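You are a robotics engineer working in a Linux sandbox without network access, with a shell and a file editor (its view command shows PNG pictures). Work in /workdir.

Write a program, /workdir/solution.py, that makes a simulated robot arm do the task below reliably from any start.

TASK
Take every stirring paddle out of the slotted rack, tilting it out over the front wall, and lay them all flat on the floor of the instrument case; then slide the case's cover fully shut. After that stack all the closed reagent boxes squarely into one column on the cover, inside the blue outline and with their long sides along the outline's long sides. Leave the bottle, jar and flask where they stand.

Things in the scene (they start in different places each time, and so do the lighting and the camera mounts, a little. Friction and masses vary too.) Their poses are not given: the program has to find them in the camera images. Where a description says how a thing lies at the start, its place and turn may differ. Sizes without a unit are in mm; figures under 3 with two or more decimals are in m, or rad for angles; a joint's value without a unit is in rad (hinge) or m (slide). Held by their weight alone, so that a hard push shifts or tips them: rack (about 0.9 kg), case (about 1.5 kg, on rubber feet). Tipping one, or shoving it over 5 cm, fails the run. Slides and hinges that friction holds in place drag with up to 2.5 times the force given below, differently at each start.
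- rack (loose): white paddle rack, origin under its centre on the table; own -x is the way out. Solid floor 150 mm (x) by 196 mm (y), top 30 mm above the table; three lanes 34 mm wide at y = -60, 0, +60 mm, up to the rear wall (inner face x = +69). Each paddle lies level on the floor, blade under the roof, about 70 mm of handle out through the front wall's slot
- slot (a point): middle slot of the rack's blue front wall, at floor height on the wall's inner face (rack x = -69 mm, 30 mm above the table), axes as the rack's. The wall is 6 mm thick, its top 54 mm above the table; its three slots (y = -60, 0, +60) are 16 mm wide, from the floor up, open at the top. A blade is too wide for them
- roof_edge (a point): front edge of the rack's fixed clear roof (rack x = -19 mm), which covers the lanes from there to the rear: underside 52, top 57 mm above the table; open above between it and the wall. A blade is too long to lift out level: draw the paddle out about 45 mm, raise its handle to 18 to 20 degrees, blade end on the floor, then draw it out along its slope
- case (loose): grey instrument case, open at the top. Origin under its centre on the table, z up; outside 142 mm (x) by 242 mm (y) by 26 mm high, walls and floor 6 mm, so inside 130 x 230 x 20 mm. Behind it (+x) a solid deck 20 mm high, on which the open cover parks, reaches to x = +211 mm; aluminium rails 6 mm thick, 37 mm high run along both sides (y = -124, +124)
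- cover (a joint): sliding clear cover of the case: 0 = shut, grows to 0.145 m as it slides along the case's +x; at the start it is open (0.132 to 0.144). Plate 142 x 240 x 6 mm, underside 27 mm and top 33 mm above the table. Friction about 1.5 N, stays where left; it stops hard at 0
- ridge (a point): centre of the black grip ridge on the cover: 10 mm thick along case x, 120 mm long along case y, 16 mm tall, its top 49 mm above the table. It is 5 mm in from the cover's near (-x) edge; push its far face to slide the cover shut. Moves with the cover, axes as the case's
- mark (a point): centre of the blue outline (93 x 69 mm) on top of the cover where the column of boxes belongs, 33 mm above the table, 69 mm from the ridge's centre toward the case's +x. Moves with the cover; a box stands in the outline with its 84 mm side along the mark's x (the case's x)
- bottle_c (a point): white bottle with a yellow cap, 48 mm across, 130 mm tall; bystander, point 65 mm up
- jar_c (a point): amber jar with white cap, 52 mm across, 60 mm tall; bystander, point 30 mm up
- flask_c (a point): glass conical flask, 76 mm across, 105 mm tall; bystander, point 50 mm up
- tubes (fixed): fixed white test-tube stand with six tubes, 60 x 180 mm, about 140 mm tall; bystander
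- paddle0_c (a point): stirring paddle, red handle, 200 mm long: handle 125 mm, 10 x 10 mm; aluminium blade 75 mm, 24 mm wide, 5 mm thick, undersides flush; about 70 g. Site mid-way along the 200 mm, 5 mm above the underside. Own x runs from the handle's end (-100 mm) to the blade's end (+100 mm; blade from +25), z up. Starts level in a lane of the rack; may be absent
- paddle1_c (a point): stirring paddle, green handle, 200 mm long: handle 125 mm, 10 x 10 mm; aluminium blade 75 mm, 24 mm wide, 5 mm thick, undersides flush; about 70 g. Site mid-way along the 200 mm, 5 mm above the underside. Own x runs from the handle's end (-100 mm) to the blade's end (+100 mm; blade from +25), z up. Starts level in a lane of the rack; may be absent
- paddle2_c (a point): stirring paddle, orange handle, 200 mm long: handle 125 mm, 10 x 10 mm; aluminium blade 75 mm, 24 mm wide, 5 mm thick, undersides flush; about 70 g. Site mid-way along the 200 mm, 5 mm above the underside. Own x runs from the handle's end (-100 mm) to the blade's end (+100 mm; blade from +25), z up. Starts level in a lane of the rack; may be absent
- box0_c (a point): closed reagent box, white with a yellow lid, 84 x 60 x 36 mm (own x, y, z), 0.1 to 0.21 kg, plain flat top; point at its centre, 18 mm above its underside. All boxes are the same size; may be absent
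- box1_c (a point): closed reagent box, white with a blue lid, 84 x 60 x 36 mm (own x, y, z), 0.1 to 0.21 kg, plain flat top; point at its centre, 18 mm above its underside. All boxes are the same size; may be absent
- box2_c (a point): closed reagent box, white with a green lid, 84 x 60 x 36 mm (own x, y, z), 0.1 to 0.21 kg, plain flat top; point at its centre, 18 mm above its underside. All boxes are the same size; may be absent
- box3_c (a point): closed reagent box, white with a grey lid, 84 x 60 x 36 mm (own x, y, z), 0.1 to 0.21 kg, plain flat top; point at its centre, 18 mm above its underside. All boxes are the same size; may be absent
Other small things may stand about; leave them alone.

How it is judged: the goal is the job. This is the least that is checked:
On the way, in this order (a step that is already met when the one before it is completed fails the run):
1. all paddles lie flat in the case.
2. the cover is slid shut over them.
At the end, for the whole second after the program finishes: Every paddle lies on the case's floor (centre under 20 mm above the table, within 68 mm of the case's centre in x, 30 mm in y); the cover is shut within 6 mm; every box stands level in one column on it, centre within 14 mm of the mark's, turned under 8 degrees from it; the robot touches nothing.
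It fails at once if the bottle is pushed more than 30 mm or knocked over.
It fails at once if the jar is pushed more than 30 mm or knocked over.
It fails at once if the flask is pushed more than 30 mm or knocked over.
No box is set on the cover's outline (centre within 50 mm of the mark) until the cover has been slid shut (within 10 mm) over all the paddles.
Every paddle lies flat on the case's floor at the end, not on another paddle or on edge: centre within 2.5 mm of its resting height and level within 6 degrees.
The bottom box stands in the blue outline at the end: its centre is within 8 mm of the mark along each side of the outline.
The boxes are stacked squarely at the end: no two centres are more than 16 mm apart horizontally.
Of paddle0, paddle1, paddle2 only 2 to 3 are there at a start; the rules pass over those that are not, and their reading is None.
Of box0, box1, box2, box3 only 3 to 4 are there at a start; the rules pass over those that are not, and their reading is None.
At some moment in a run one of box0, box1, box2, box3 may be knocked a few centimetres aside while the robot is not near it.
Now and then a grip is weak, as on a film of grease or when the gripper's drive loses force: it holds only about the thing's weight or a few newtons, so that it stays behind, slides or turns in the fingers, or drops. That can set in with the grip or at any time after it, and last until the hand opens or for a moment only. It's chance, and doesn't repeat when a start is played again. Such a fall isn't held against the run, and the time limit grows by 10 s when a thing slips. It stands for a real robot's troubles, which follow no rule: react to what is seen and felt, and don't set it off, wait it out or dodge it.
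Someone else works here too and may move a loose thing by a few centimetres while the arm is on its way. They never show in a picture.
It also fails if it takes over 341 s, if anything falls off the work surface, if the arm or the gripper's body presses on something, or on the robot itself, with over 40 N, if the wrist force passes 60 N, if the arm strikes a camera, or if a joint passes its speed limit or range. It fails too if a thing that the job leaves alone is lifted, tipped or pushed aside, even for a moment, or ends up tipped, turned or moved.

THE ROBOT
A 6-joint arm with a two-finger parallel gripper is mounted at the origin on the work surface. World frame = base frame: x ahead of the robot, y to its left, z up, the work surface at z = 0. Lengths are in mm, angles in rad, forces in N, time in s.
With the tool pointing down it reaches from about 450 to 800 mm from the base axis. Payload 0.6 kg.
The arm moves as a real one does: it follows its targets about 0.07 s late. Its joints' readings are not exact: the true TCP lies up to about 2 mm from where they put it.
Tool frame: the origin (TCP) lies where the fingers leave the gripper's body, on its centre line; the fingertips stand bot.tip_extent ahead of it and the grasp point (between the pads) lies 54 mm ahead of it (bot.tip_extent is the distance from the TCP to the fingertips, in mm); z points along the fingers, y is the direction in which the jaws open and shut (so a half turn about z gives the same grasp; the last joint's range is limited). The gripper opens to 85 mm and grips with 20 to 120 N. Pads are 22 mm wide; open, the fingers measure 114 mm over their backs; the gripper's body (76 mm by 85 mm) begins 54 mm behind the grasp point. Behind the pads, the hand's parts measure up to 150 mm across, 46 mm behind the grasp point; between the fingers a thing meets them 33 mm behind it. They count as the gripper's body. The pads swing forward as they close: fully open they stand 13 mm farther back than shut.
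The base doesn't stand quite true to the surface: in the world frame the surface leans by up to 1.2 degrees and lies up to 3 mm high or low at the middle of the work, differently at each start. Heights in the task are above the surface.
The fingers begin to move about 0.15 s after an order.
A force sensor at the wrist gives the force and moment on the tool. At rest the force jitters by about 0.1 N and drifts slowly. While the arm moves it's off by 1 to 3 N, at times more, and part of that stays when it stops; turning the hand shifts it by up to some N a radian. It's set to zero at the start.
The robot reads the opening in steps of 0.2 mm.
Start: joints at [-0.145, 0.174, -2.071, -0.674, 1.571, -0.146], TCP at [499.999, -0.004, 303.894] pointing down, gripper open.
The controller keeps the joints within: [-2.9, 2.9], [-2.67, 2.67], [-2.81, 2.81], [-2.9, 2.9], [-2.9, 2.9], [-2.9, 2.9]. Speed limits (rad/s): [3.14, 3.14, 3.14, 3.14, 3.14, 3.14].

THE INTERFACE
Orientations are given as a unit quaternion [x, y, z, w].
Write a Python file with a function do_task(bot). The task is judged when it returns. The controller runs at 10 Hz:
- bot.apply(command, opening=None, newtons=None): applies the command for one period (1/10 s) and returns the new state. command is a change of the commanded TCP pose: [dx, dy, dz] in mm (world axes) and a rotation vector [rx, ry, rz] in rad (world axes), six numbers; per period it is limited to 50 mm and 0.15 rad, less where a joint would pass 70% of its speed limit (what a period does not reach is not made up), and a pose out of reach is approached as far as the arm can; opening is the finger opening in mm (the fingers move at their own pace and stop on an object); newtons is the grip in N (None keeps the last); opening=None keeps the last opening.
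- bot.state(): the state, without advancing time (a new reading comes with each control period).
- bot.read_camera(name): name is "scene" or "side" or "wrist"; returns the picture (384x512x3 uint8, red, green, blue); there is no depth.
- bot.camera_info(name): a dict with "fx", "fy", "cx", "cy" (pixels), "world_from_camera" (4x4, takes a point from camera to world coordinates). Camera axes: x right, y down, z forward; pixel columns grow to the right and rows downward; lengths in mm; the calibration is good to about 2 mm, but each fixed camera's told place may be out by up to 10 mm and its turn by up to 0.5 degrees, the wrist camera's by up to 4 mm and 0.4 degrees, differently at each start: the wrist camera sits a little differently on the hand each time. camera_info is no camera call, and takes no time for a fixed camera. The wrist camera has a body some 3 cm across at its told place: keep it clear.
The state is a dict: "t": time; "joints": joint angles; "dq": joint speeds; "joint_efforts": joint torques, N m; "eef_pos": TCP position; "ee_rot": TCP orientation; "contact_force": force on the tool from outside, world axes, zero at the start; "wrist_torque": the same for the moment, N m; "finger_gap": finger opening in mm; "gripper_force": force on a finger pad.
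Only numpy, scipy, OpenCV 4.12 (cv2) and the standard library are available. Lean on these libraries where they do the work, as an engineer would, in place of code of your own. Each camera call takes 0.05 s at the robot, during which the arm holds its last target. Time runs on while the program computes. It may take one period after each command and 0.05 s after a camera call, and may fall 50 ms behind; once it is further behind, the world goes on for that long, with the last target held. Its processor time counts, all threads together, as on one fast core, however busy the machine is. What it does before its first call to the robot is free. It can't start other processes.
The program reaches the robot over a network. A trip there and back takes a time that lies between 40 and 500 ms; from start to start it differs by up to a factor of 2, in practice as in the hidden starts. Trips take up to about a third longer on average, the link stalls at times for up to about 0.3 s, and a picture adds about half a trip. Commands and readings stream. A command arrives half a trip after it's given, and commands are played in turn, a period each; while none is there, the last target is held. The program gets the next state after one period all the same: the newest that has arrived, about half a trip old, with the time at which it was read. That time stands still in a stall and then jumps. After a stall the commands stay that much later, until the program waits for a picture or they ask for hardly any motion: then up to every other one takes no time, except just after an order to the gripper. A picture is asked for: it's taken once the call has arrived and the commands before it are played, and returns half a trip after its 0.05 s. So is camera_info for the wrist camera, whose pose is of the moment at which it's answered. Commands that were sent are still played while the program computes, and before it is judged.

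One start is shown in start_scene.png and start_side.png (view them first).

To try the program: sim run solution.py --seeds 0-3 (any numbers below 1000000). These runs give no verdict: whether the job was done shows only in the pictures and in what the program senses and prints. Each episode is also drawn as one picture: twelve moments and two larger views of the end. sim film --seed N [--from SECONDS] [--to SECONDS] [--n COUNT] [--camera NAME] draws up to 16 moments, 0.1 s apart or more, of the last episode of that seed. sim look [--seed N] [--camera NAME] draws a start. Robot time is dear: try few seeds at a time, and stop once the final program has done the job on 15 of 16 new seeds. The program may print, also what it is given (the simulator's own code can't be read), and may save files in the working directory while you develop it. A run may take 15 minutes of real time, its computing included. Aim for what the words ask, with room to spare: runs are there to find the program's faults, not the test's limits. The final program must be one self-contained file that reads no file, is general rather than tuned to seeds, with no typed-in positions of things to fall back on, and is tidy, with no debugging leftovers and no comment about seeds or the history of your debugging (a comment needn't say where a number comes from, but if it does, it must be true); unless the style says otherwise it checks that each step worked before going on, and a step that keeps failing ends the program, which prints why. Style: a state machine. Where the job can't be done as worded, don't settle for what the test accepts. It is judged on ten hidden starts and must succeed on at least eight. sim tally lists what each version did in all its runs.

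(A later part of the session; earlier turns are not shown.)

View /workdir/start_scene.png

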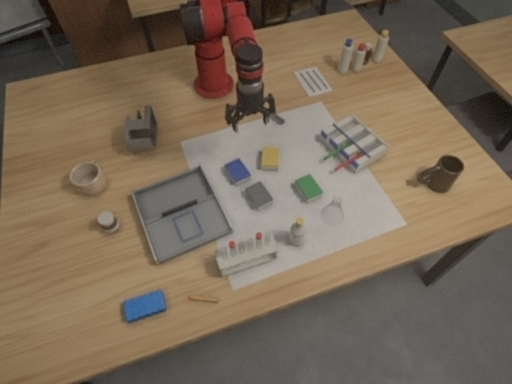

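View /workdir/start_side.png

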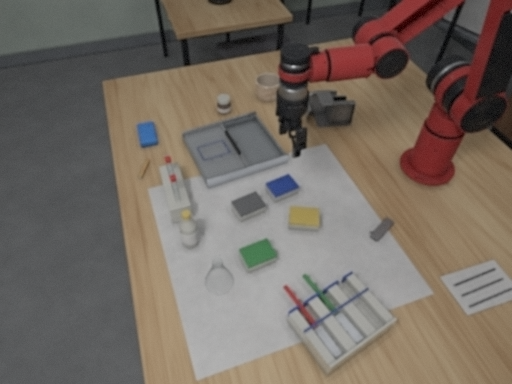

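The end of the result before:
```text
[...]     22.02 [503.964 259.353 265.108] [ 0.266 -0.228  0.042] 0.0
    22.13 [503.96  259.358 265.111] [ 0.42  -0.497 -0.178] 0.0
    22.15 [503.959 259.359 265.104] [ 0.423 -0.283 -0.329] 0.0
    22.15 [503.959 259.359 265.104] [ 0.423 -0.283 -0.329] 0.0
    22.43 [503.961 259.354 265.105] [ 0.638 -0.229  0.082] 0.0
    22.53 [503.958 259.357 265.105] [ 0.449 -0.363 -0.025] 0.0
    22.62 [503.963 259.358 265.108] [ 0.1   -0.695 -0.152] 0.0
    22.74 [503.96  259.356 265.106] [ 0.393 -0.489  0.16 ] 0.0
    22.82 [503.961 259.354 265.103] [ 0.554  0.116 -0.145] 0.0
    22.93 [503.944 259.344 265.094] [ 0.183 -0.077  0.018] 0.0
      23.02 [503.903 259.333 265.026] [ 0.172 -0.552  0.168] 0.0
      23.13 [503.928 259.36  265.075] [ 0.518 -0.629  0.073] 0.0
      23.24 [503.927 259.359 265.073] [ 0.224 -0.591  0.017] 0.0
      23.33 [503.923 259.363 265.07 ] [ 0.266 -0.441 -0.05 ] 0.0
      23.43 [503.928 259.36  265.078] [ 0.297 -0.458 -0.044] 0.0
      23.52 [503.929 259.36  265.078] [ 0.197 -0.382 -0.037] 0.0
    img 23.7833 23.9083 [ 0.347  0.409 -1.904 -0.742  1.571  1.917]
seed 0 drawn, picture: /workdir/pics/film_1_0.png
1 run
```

```bash
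cd /workdir; python3 -c "
import cv2,numpy as np,pickle
D=pickle.load(open('d/probe.pkl','rb'))
I=[d[1][...,::-1] for d in D[1:]]
cv2.imwrite('m.png',np.vstack([np.hstack(I[i:i+3]) for i in (0,3,6)]))
cv2.imwrite('m2.png',cv2.resize(np.hstack([I[4],I[6]]),None,fx=2,fy=2,interpolation=cv2.INTER_CUBIC))
from scipy.spatial.transform import Rotation as R
np.set_printoptions(precision=4,suppress=True)
for n,im,ci,s in D[2:]:
  T=np.eye(4);T[:3,:3]=R.from_quat(s['ee_rot']).as_matrix();T[:3,3]=s['eef_pos']
  print((np.linalg.inv(T)@ci['world_from_camera'])[:3].ravel(),s['ee_rot'])
"
```

View /workdir/m.png

View /workdir/m2.png

```text
[  0.0005  -0.9598  -0.2807  70.8753   1.       0.0005   0.0001 -22.7892
   0.0001  -0.2807   0.9598 -69.1623] [ 1.      0.0001 -0.0072 -0.0011]
[  0.0005  -0.9598  -0.2807  70.8762   1.       0.0005   0.0001 -22.7917
   0.0001  -0.2807   0.9598 -69.1643] [ 1.      0.     -0.0003 -0.0001]
[  0.0005  -0.9598  -0.2807  70.8755   1.       0.0005   0.0001 -22.7849
   0.0001  -0.2807   0.9598 -69.1632] [ 1.      0.0001 -0.0001 -0.0001]
[  0.0005  -0.9598  -0.2807  70.877    1.       0.0005   0.0001 -22.7889
   0.0001  -0.2807   0.9598 -69.1618] [1.     0.     0.0001 0.    ]
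[  0.0005  -0.9598  -0.2807  70.8751   1.       0.0005   0.0001 -22.7935
   0.0001  -0.2807   0.9598 -69.1644] [ 1. -0.  0.  0.]
[  0.0005  -0.9598  -0.2807  70.8773   1.       0.0005   0.0001 -22.7889
   0.      -0.2807   0.9598 -69.1693] [ 1.      0.0001  0.0001 -0.    ]
[  0.0005  -0.9598  -0.2807  70.8745   1.       0.0005   0.0001 -22.79
   0.0001  -0.2807   0.9598 -69.1603] [0.7071 0.7071 0.     0.    ]
[  0.0005  -0.9598  -0.2807  70.8749   1.       0.0005   0.0001 -22.7917
   0.0001  -0.2807   0.9598 -69.1671] [-0.7071  0.7071  0.      0.    ]
```

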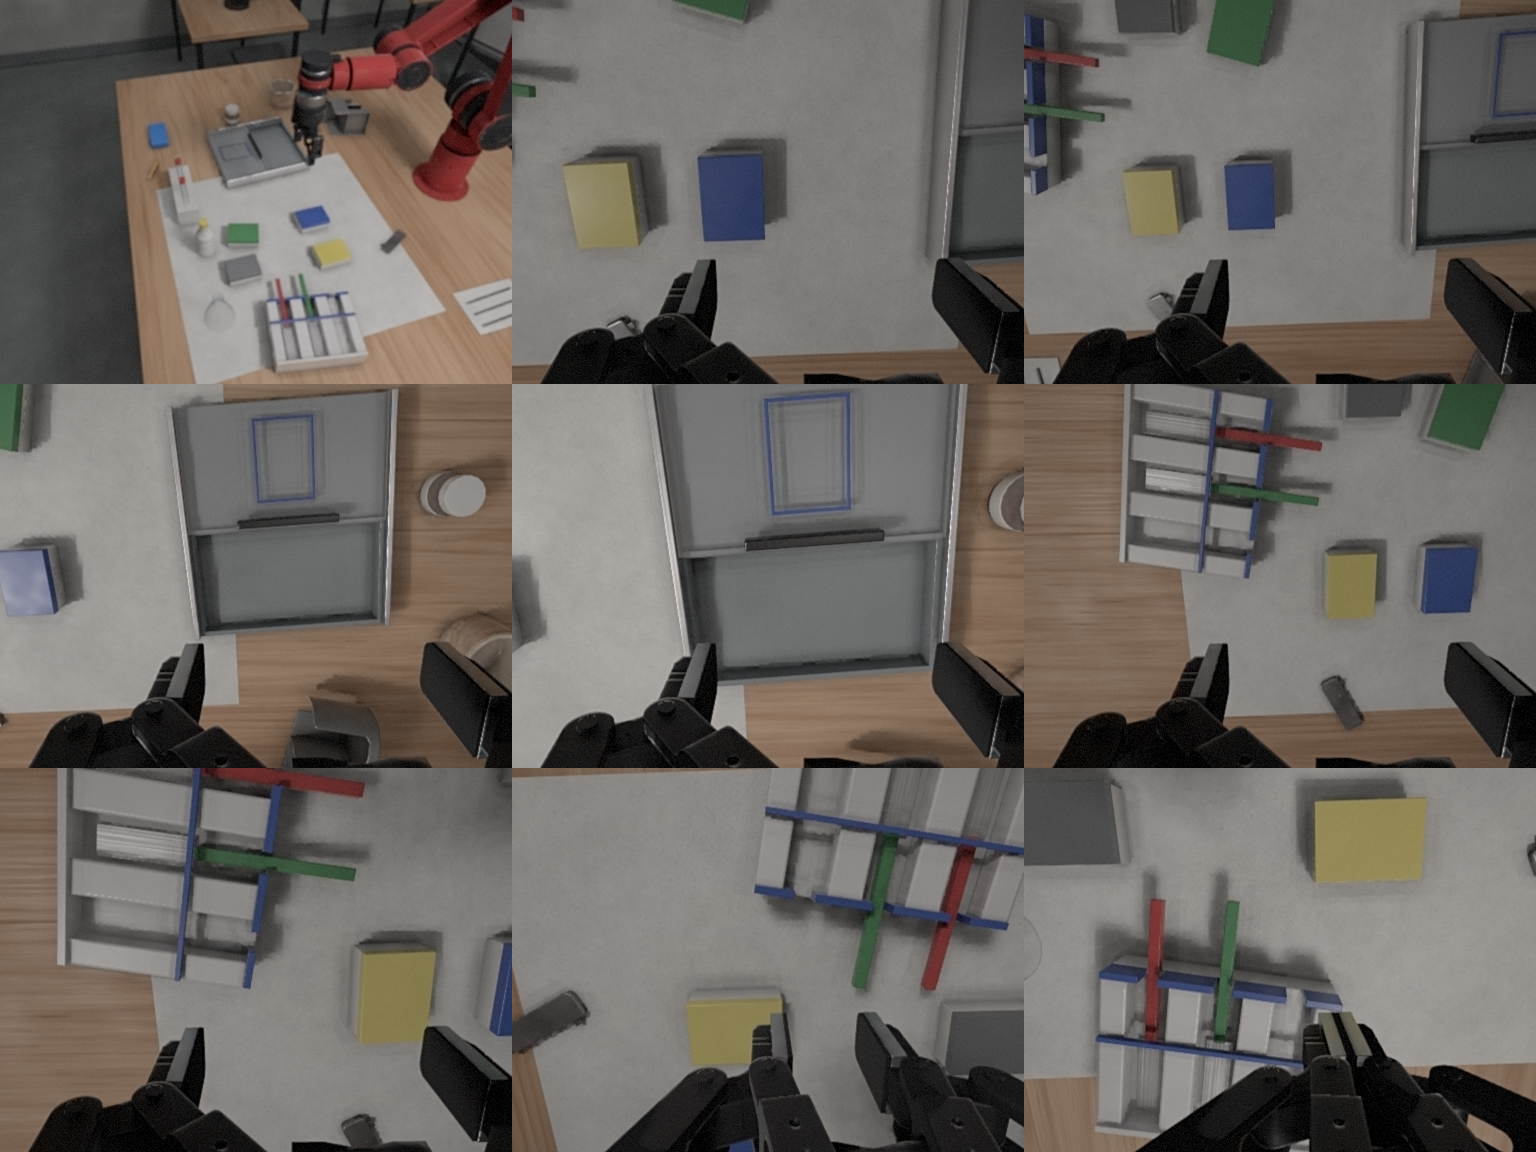

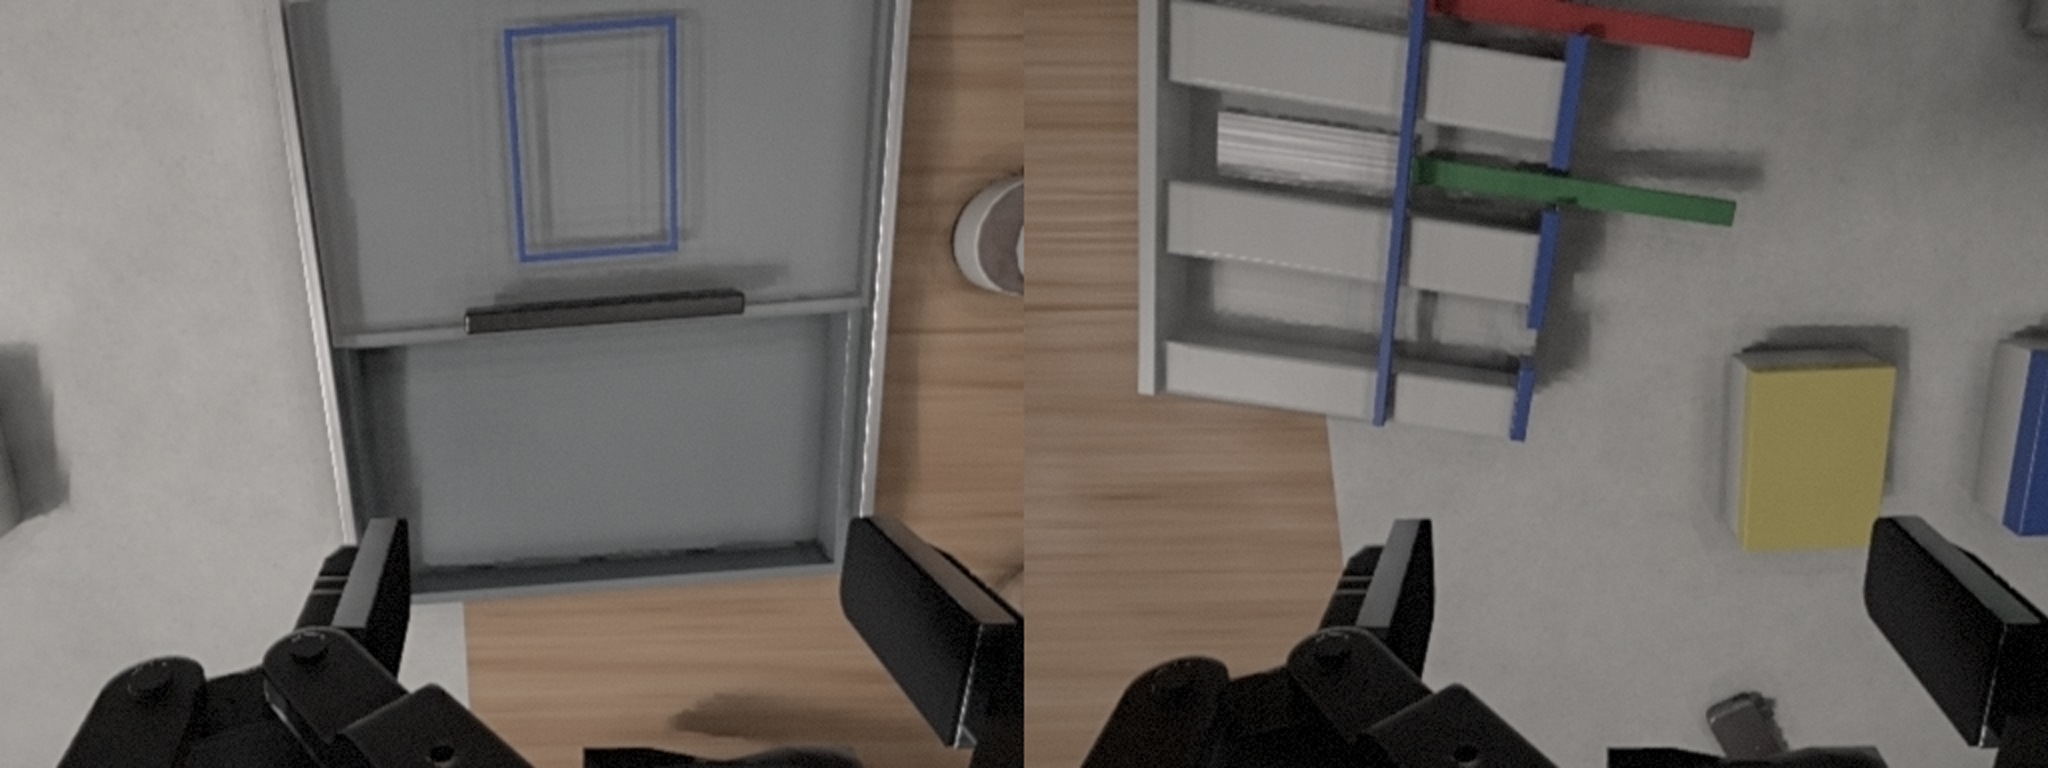

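```bash
cd /workdir; rm pics/look_*; for c in wrist side; do for s in $(seq 1 16); do f=$(sim look --seed $s --camera $c | awk '{print $2}'); cp $f d/${c}_$s.png; done; done; python3 -c "
import cv2,numpy as np
for c,f in (('wrist','m.png'),('side','m2.png')):
  I=[cv2.imread(f'd/{c}_{i}.png') for i in range(1,17)]
  cv2.imwrite(f,np.vstack([np.hstack(I[i:i+4]) for i in (0,4,8,12)]))
"
```

View /workdir/m.png

View /workdir/m2.png

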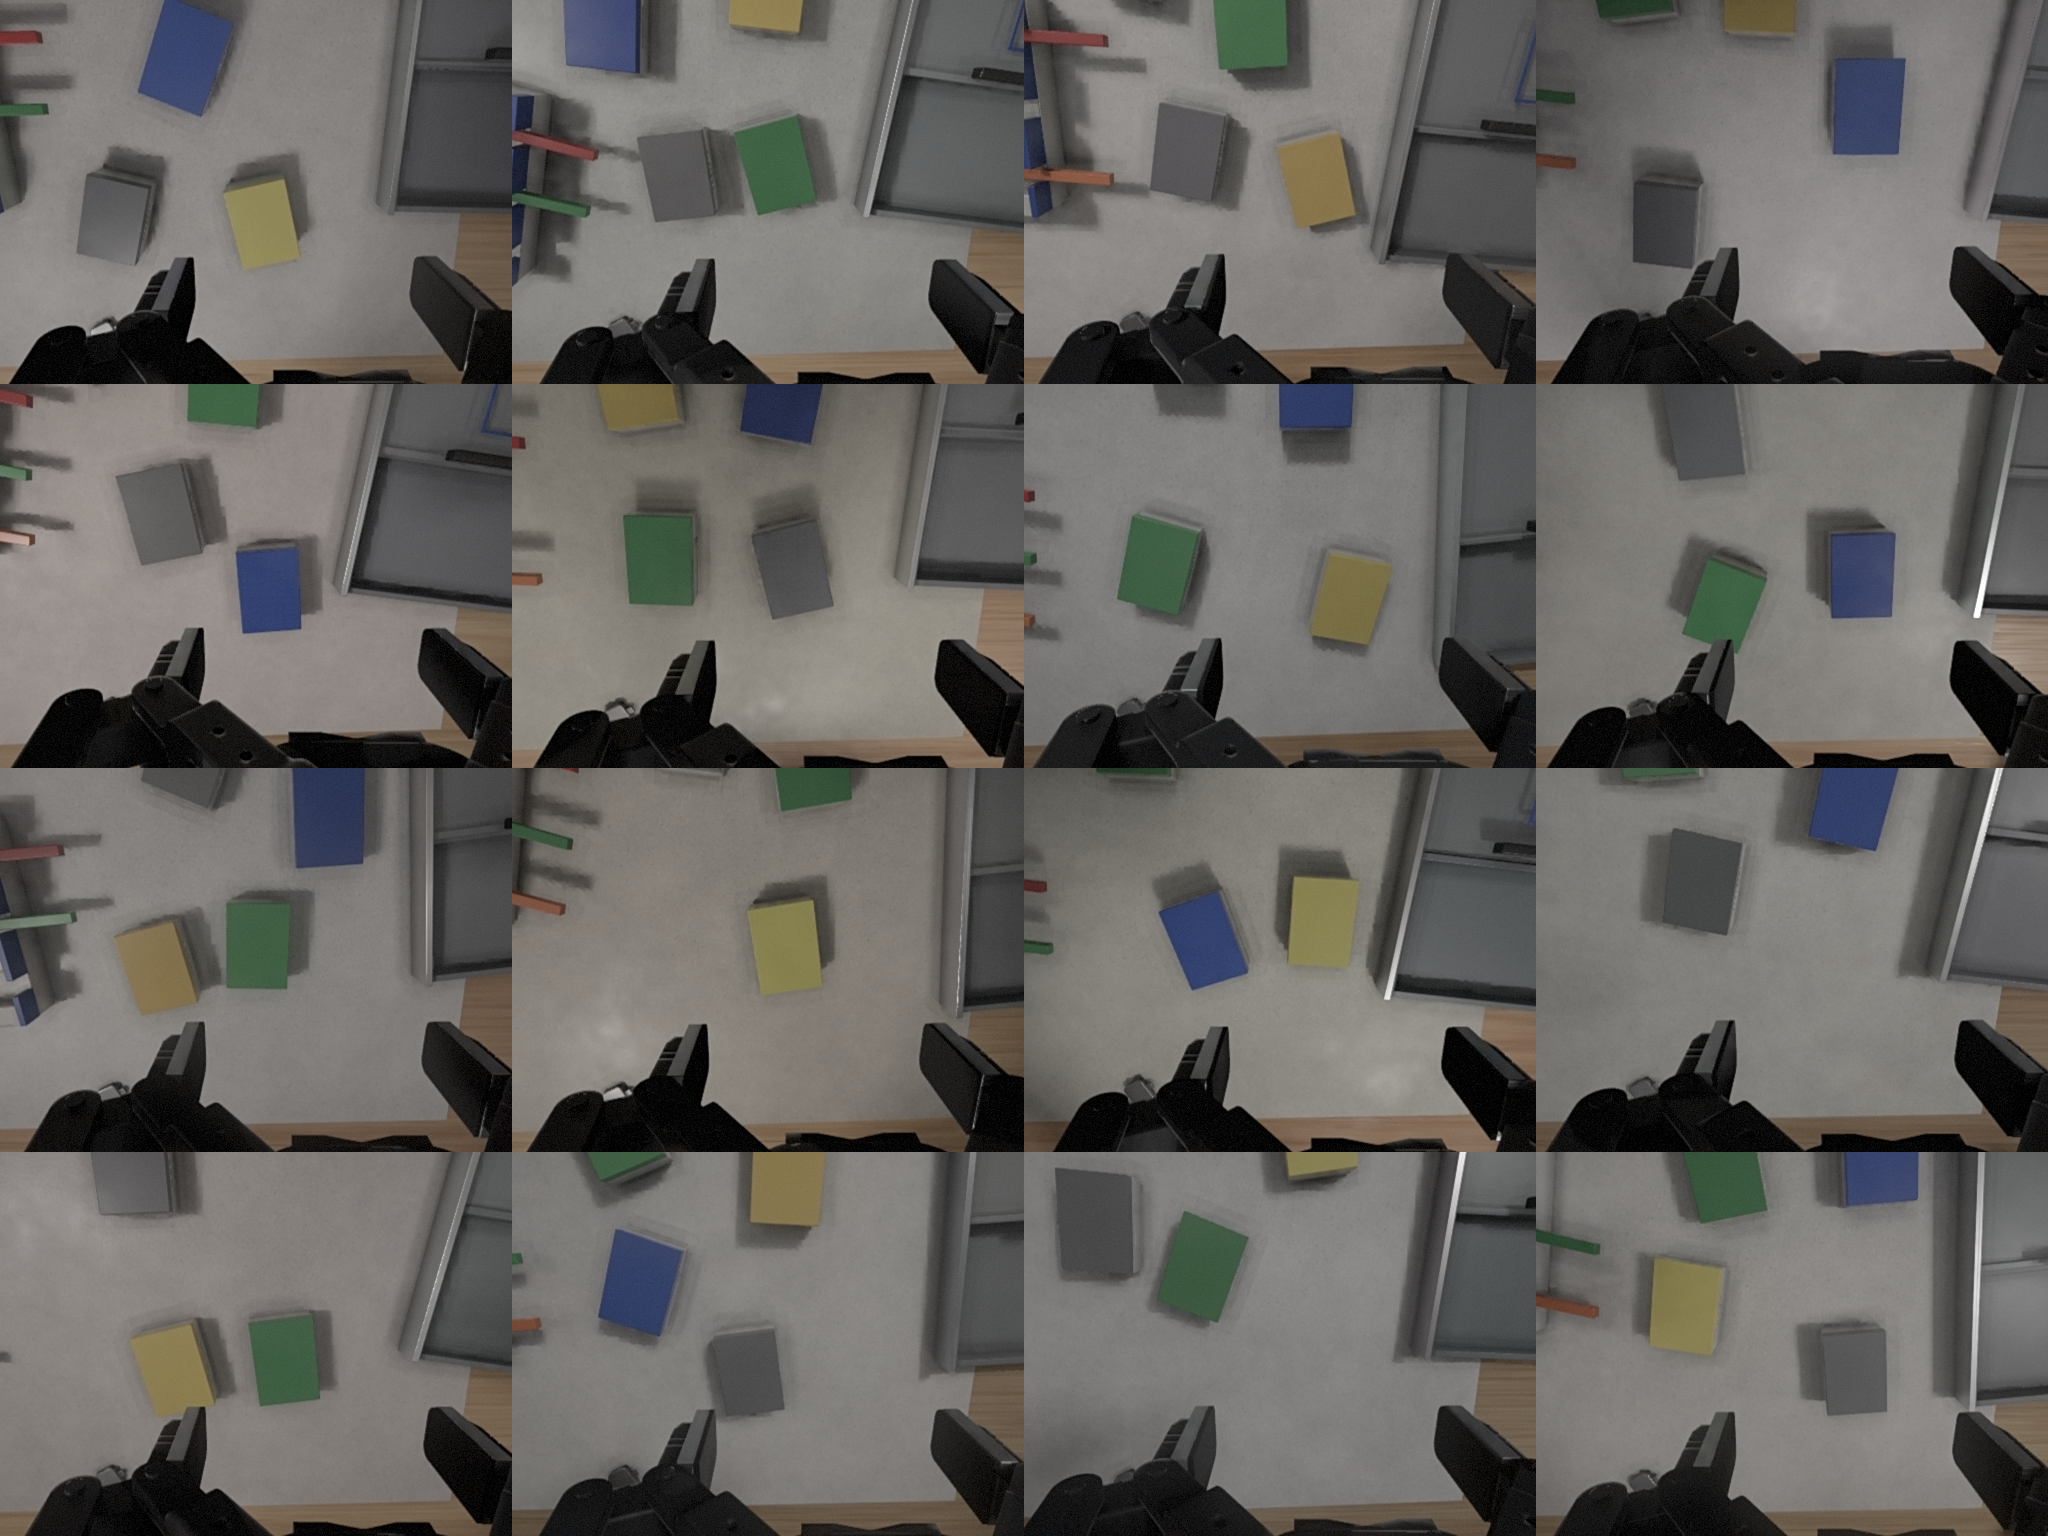

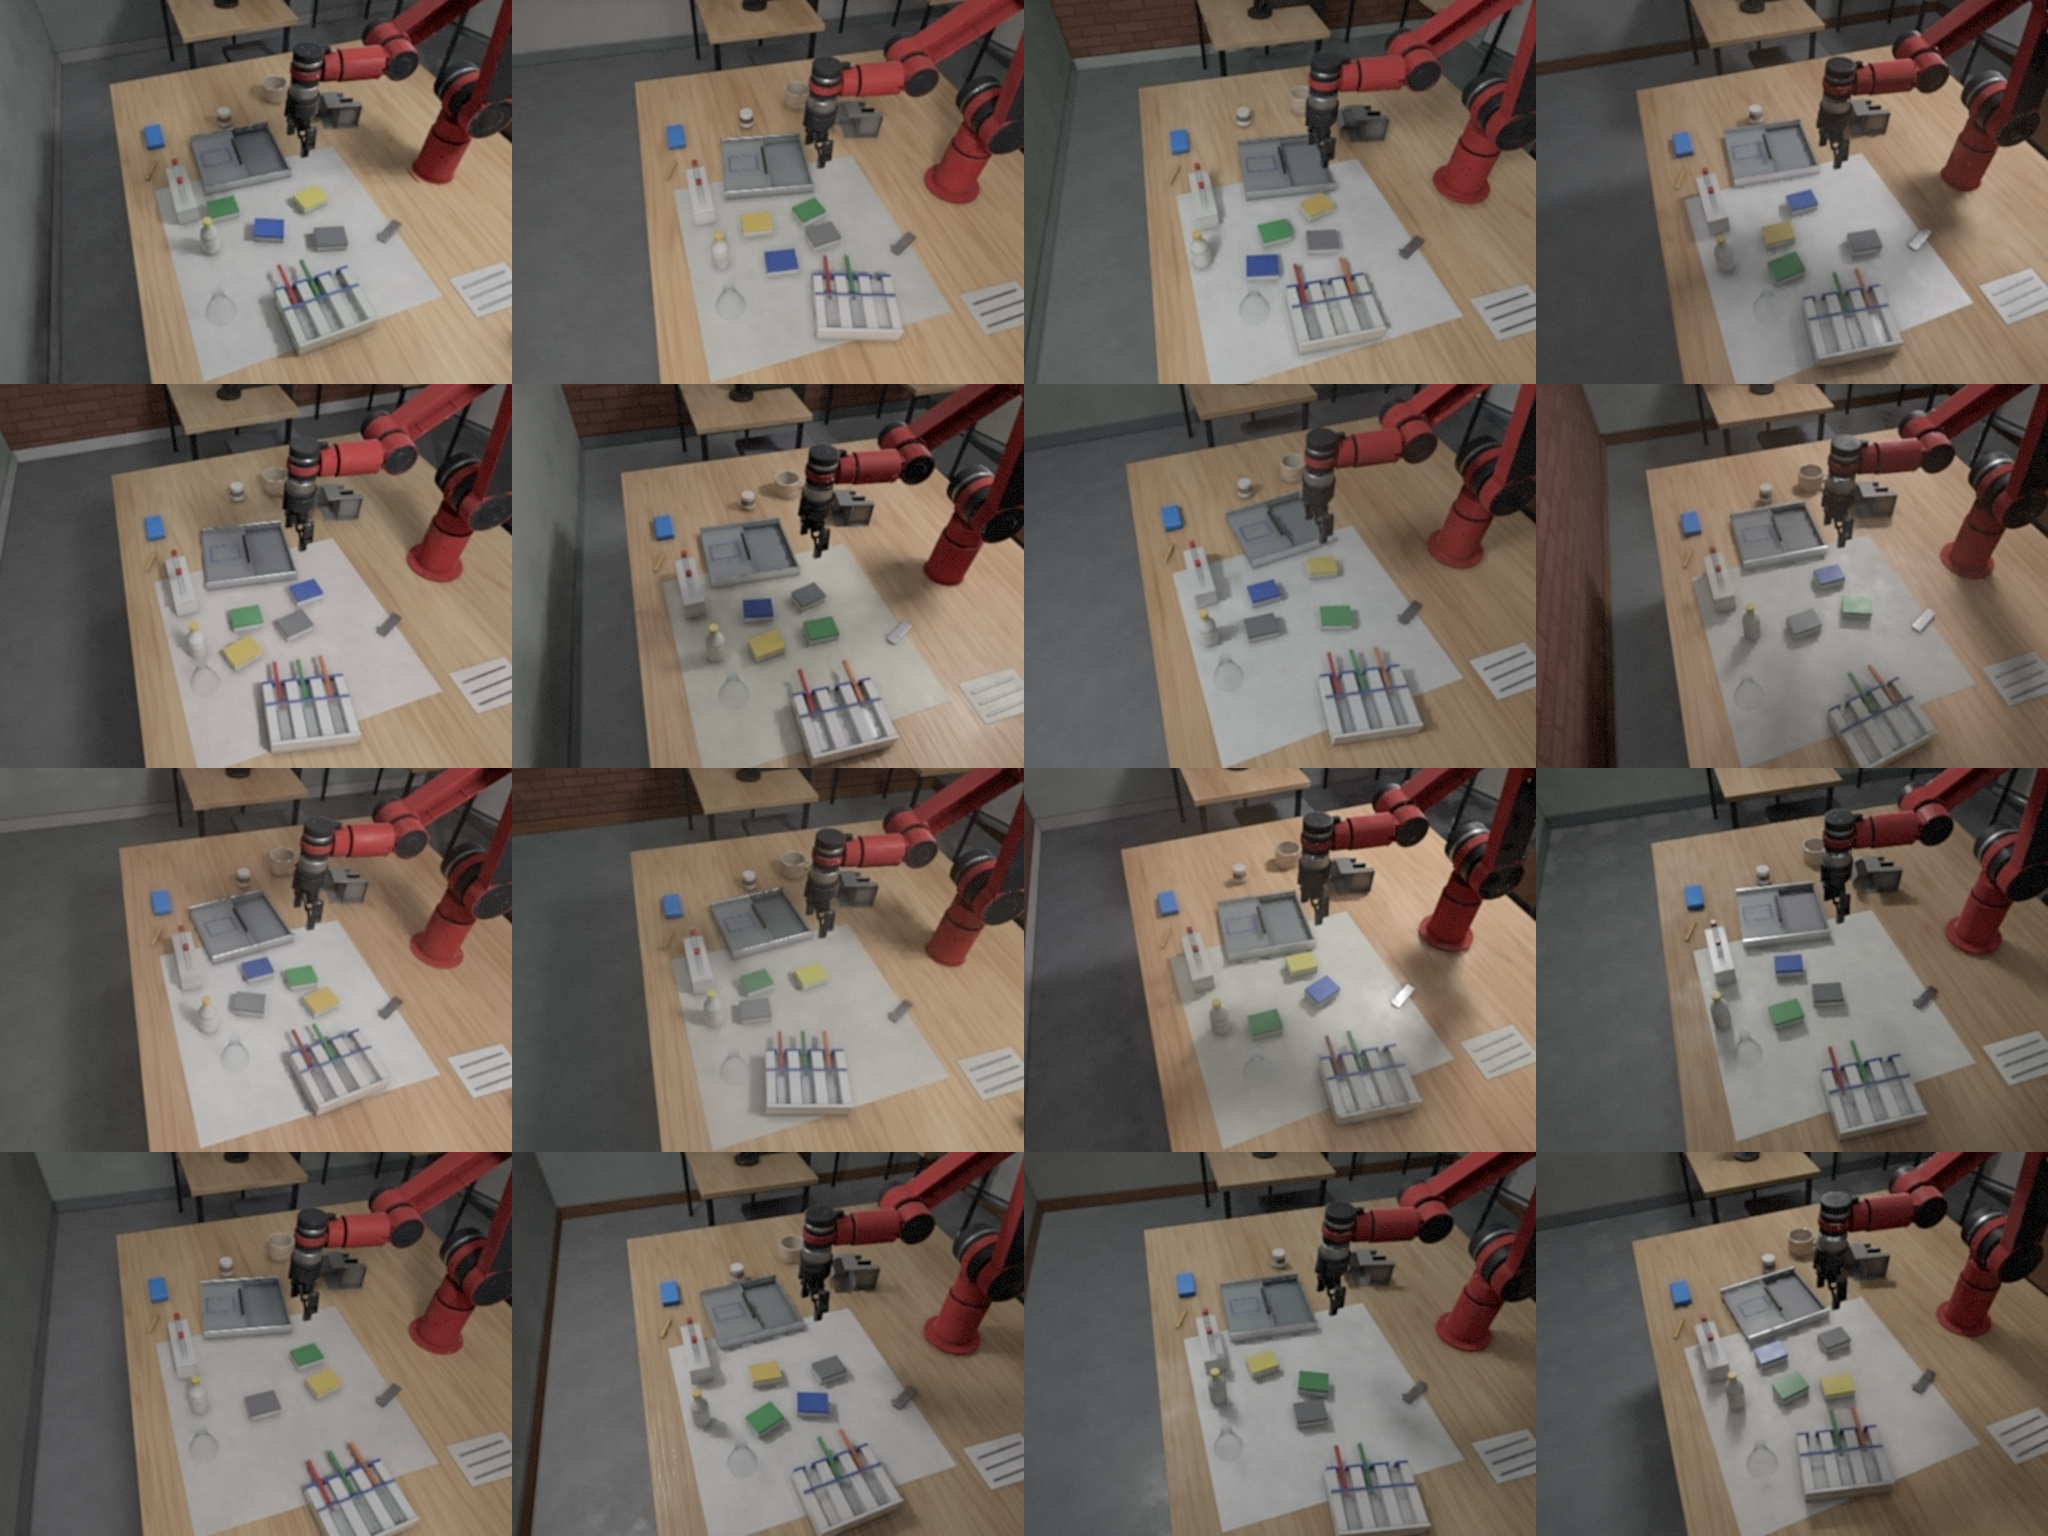

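```bash
cd /workdir; cat > t1.py <<'E'
import cv2,numpy as np,pickle
from scipy.optimize import least_squares
D=pickle.load(open('d/probe.pkl','rb'))
I=[d[1][...,::-1] for d in D]
z=lambda im,f=4:cv2.resize(np.clip(im*1.5,0,255).astype('u1'),None,fx=f,fy=f,interpolation=cv2.INTER_CUBIC)
a=z(I[8][0:240,230:512]);b=z(I[9][120:360,60:342]);c=z(I[7][0:240,30:312]);d=z(I[5][90:330,130:412])
cv2.imwrite('m.png',np.vstack([np.hstack([a,b]),np.hstack([c,d])]))
Q=np.array([d[3]['joints'] for d in D[2:]]);P=np.array([d[3]['eef_pos'] for d in D[2:]])
def f(p):
    h,l1,l2,off,t,e=p
    a=Q[:,1];b=Q[:,1]-Q[:,2]
    r=l1*np.sin(a)+l2*np.sin(b)+e;zz=h+l1*np.cos(a)+l2*np.cos(b)
    return np.r_[r*np.cos(Q[:,0])-off*np.sin(Q[:,0])-P[:,0],r*np.sin(Q[:,0])+off*np.cos(Q[:,0])-P[:,1],zz-P[:,2]][np.r_[1:8,9:16,17:24]]
r=least_squares(f,[100,400,400,70,0,0]);print(r.x,r.fun.round(2))
E
python3 t1.py
```

View /workdir/m.png

```text
[131.50293598 356.51081093 286.48856899  72.38971321 524.74562928
 209.20565915] [ 0.03 -0.01 -0.01 -0.04 -0.01  0.01  0.02 -0.01 -0.    0.   -0.    0.01
  0.01 -0.    0.08 -0.01 -0.02 -0.05 -0.02  0.01  0.01]
```

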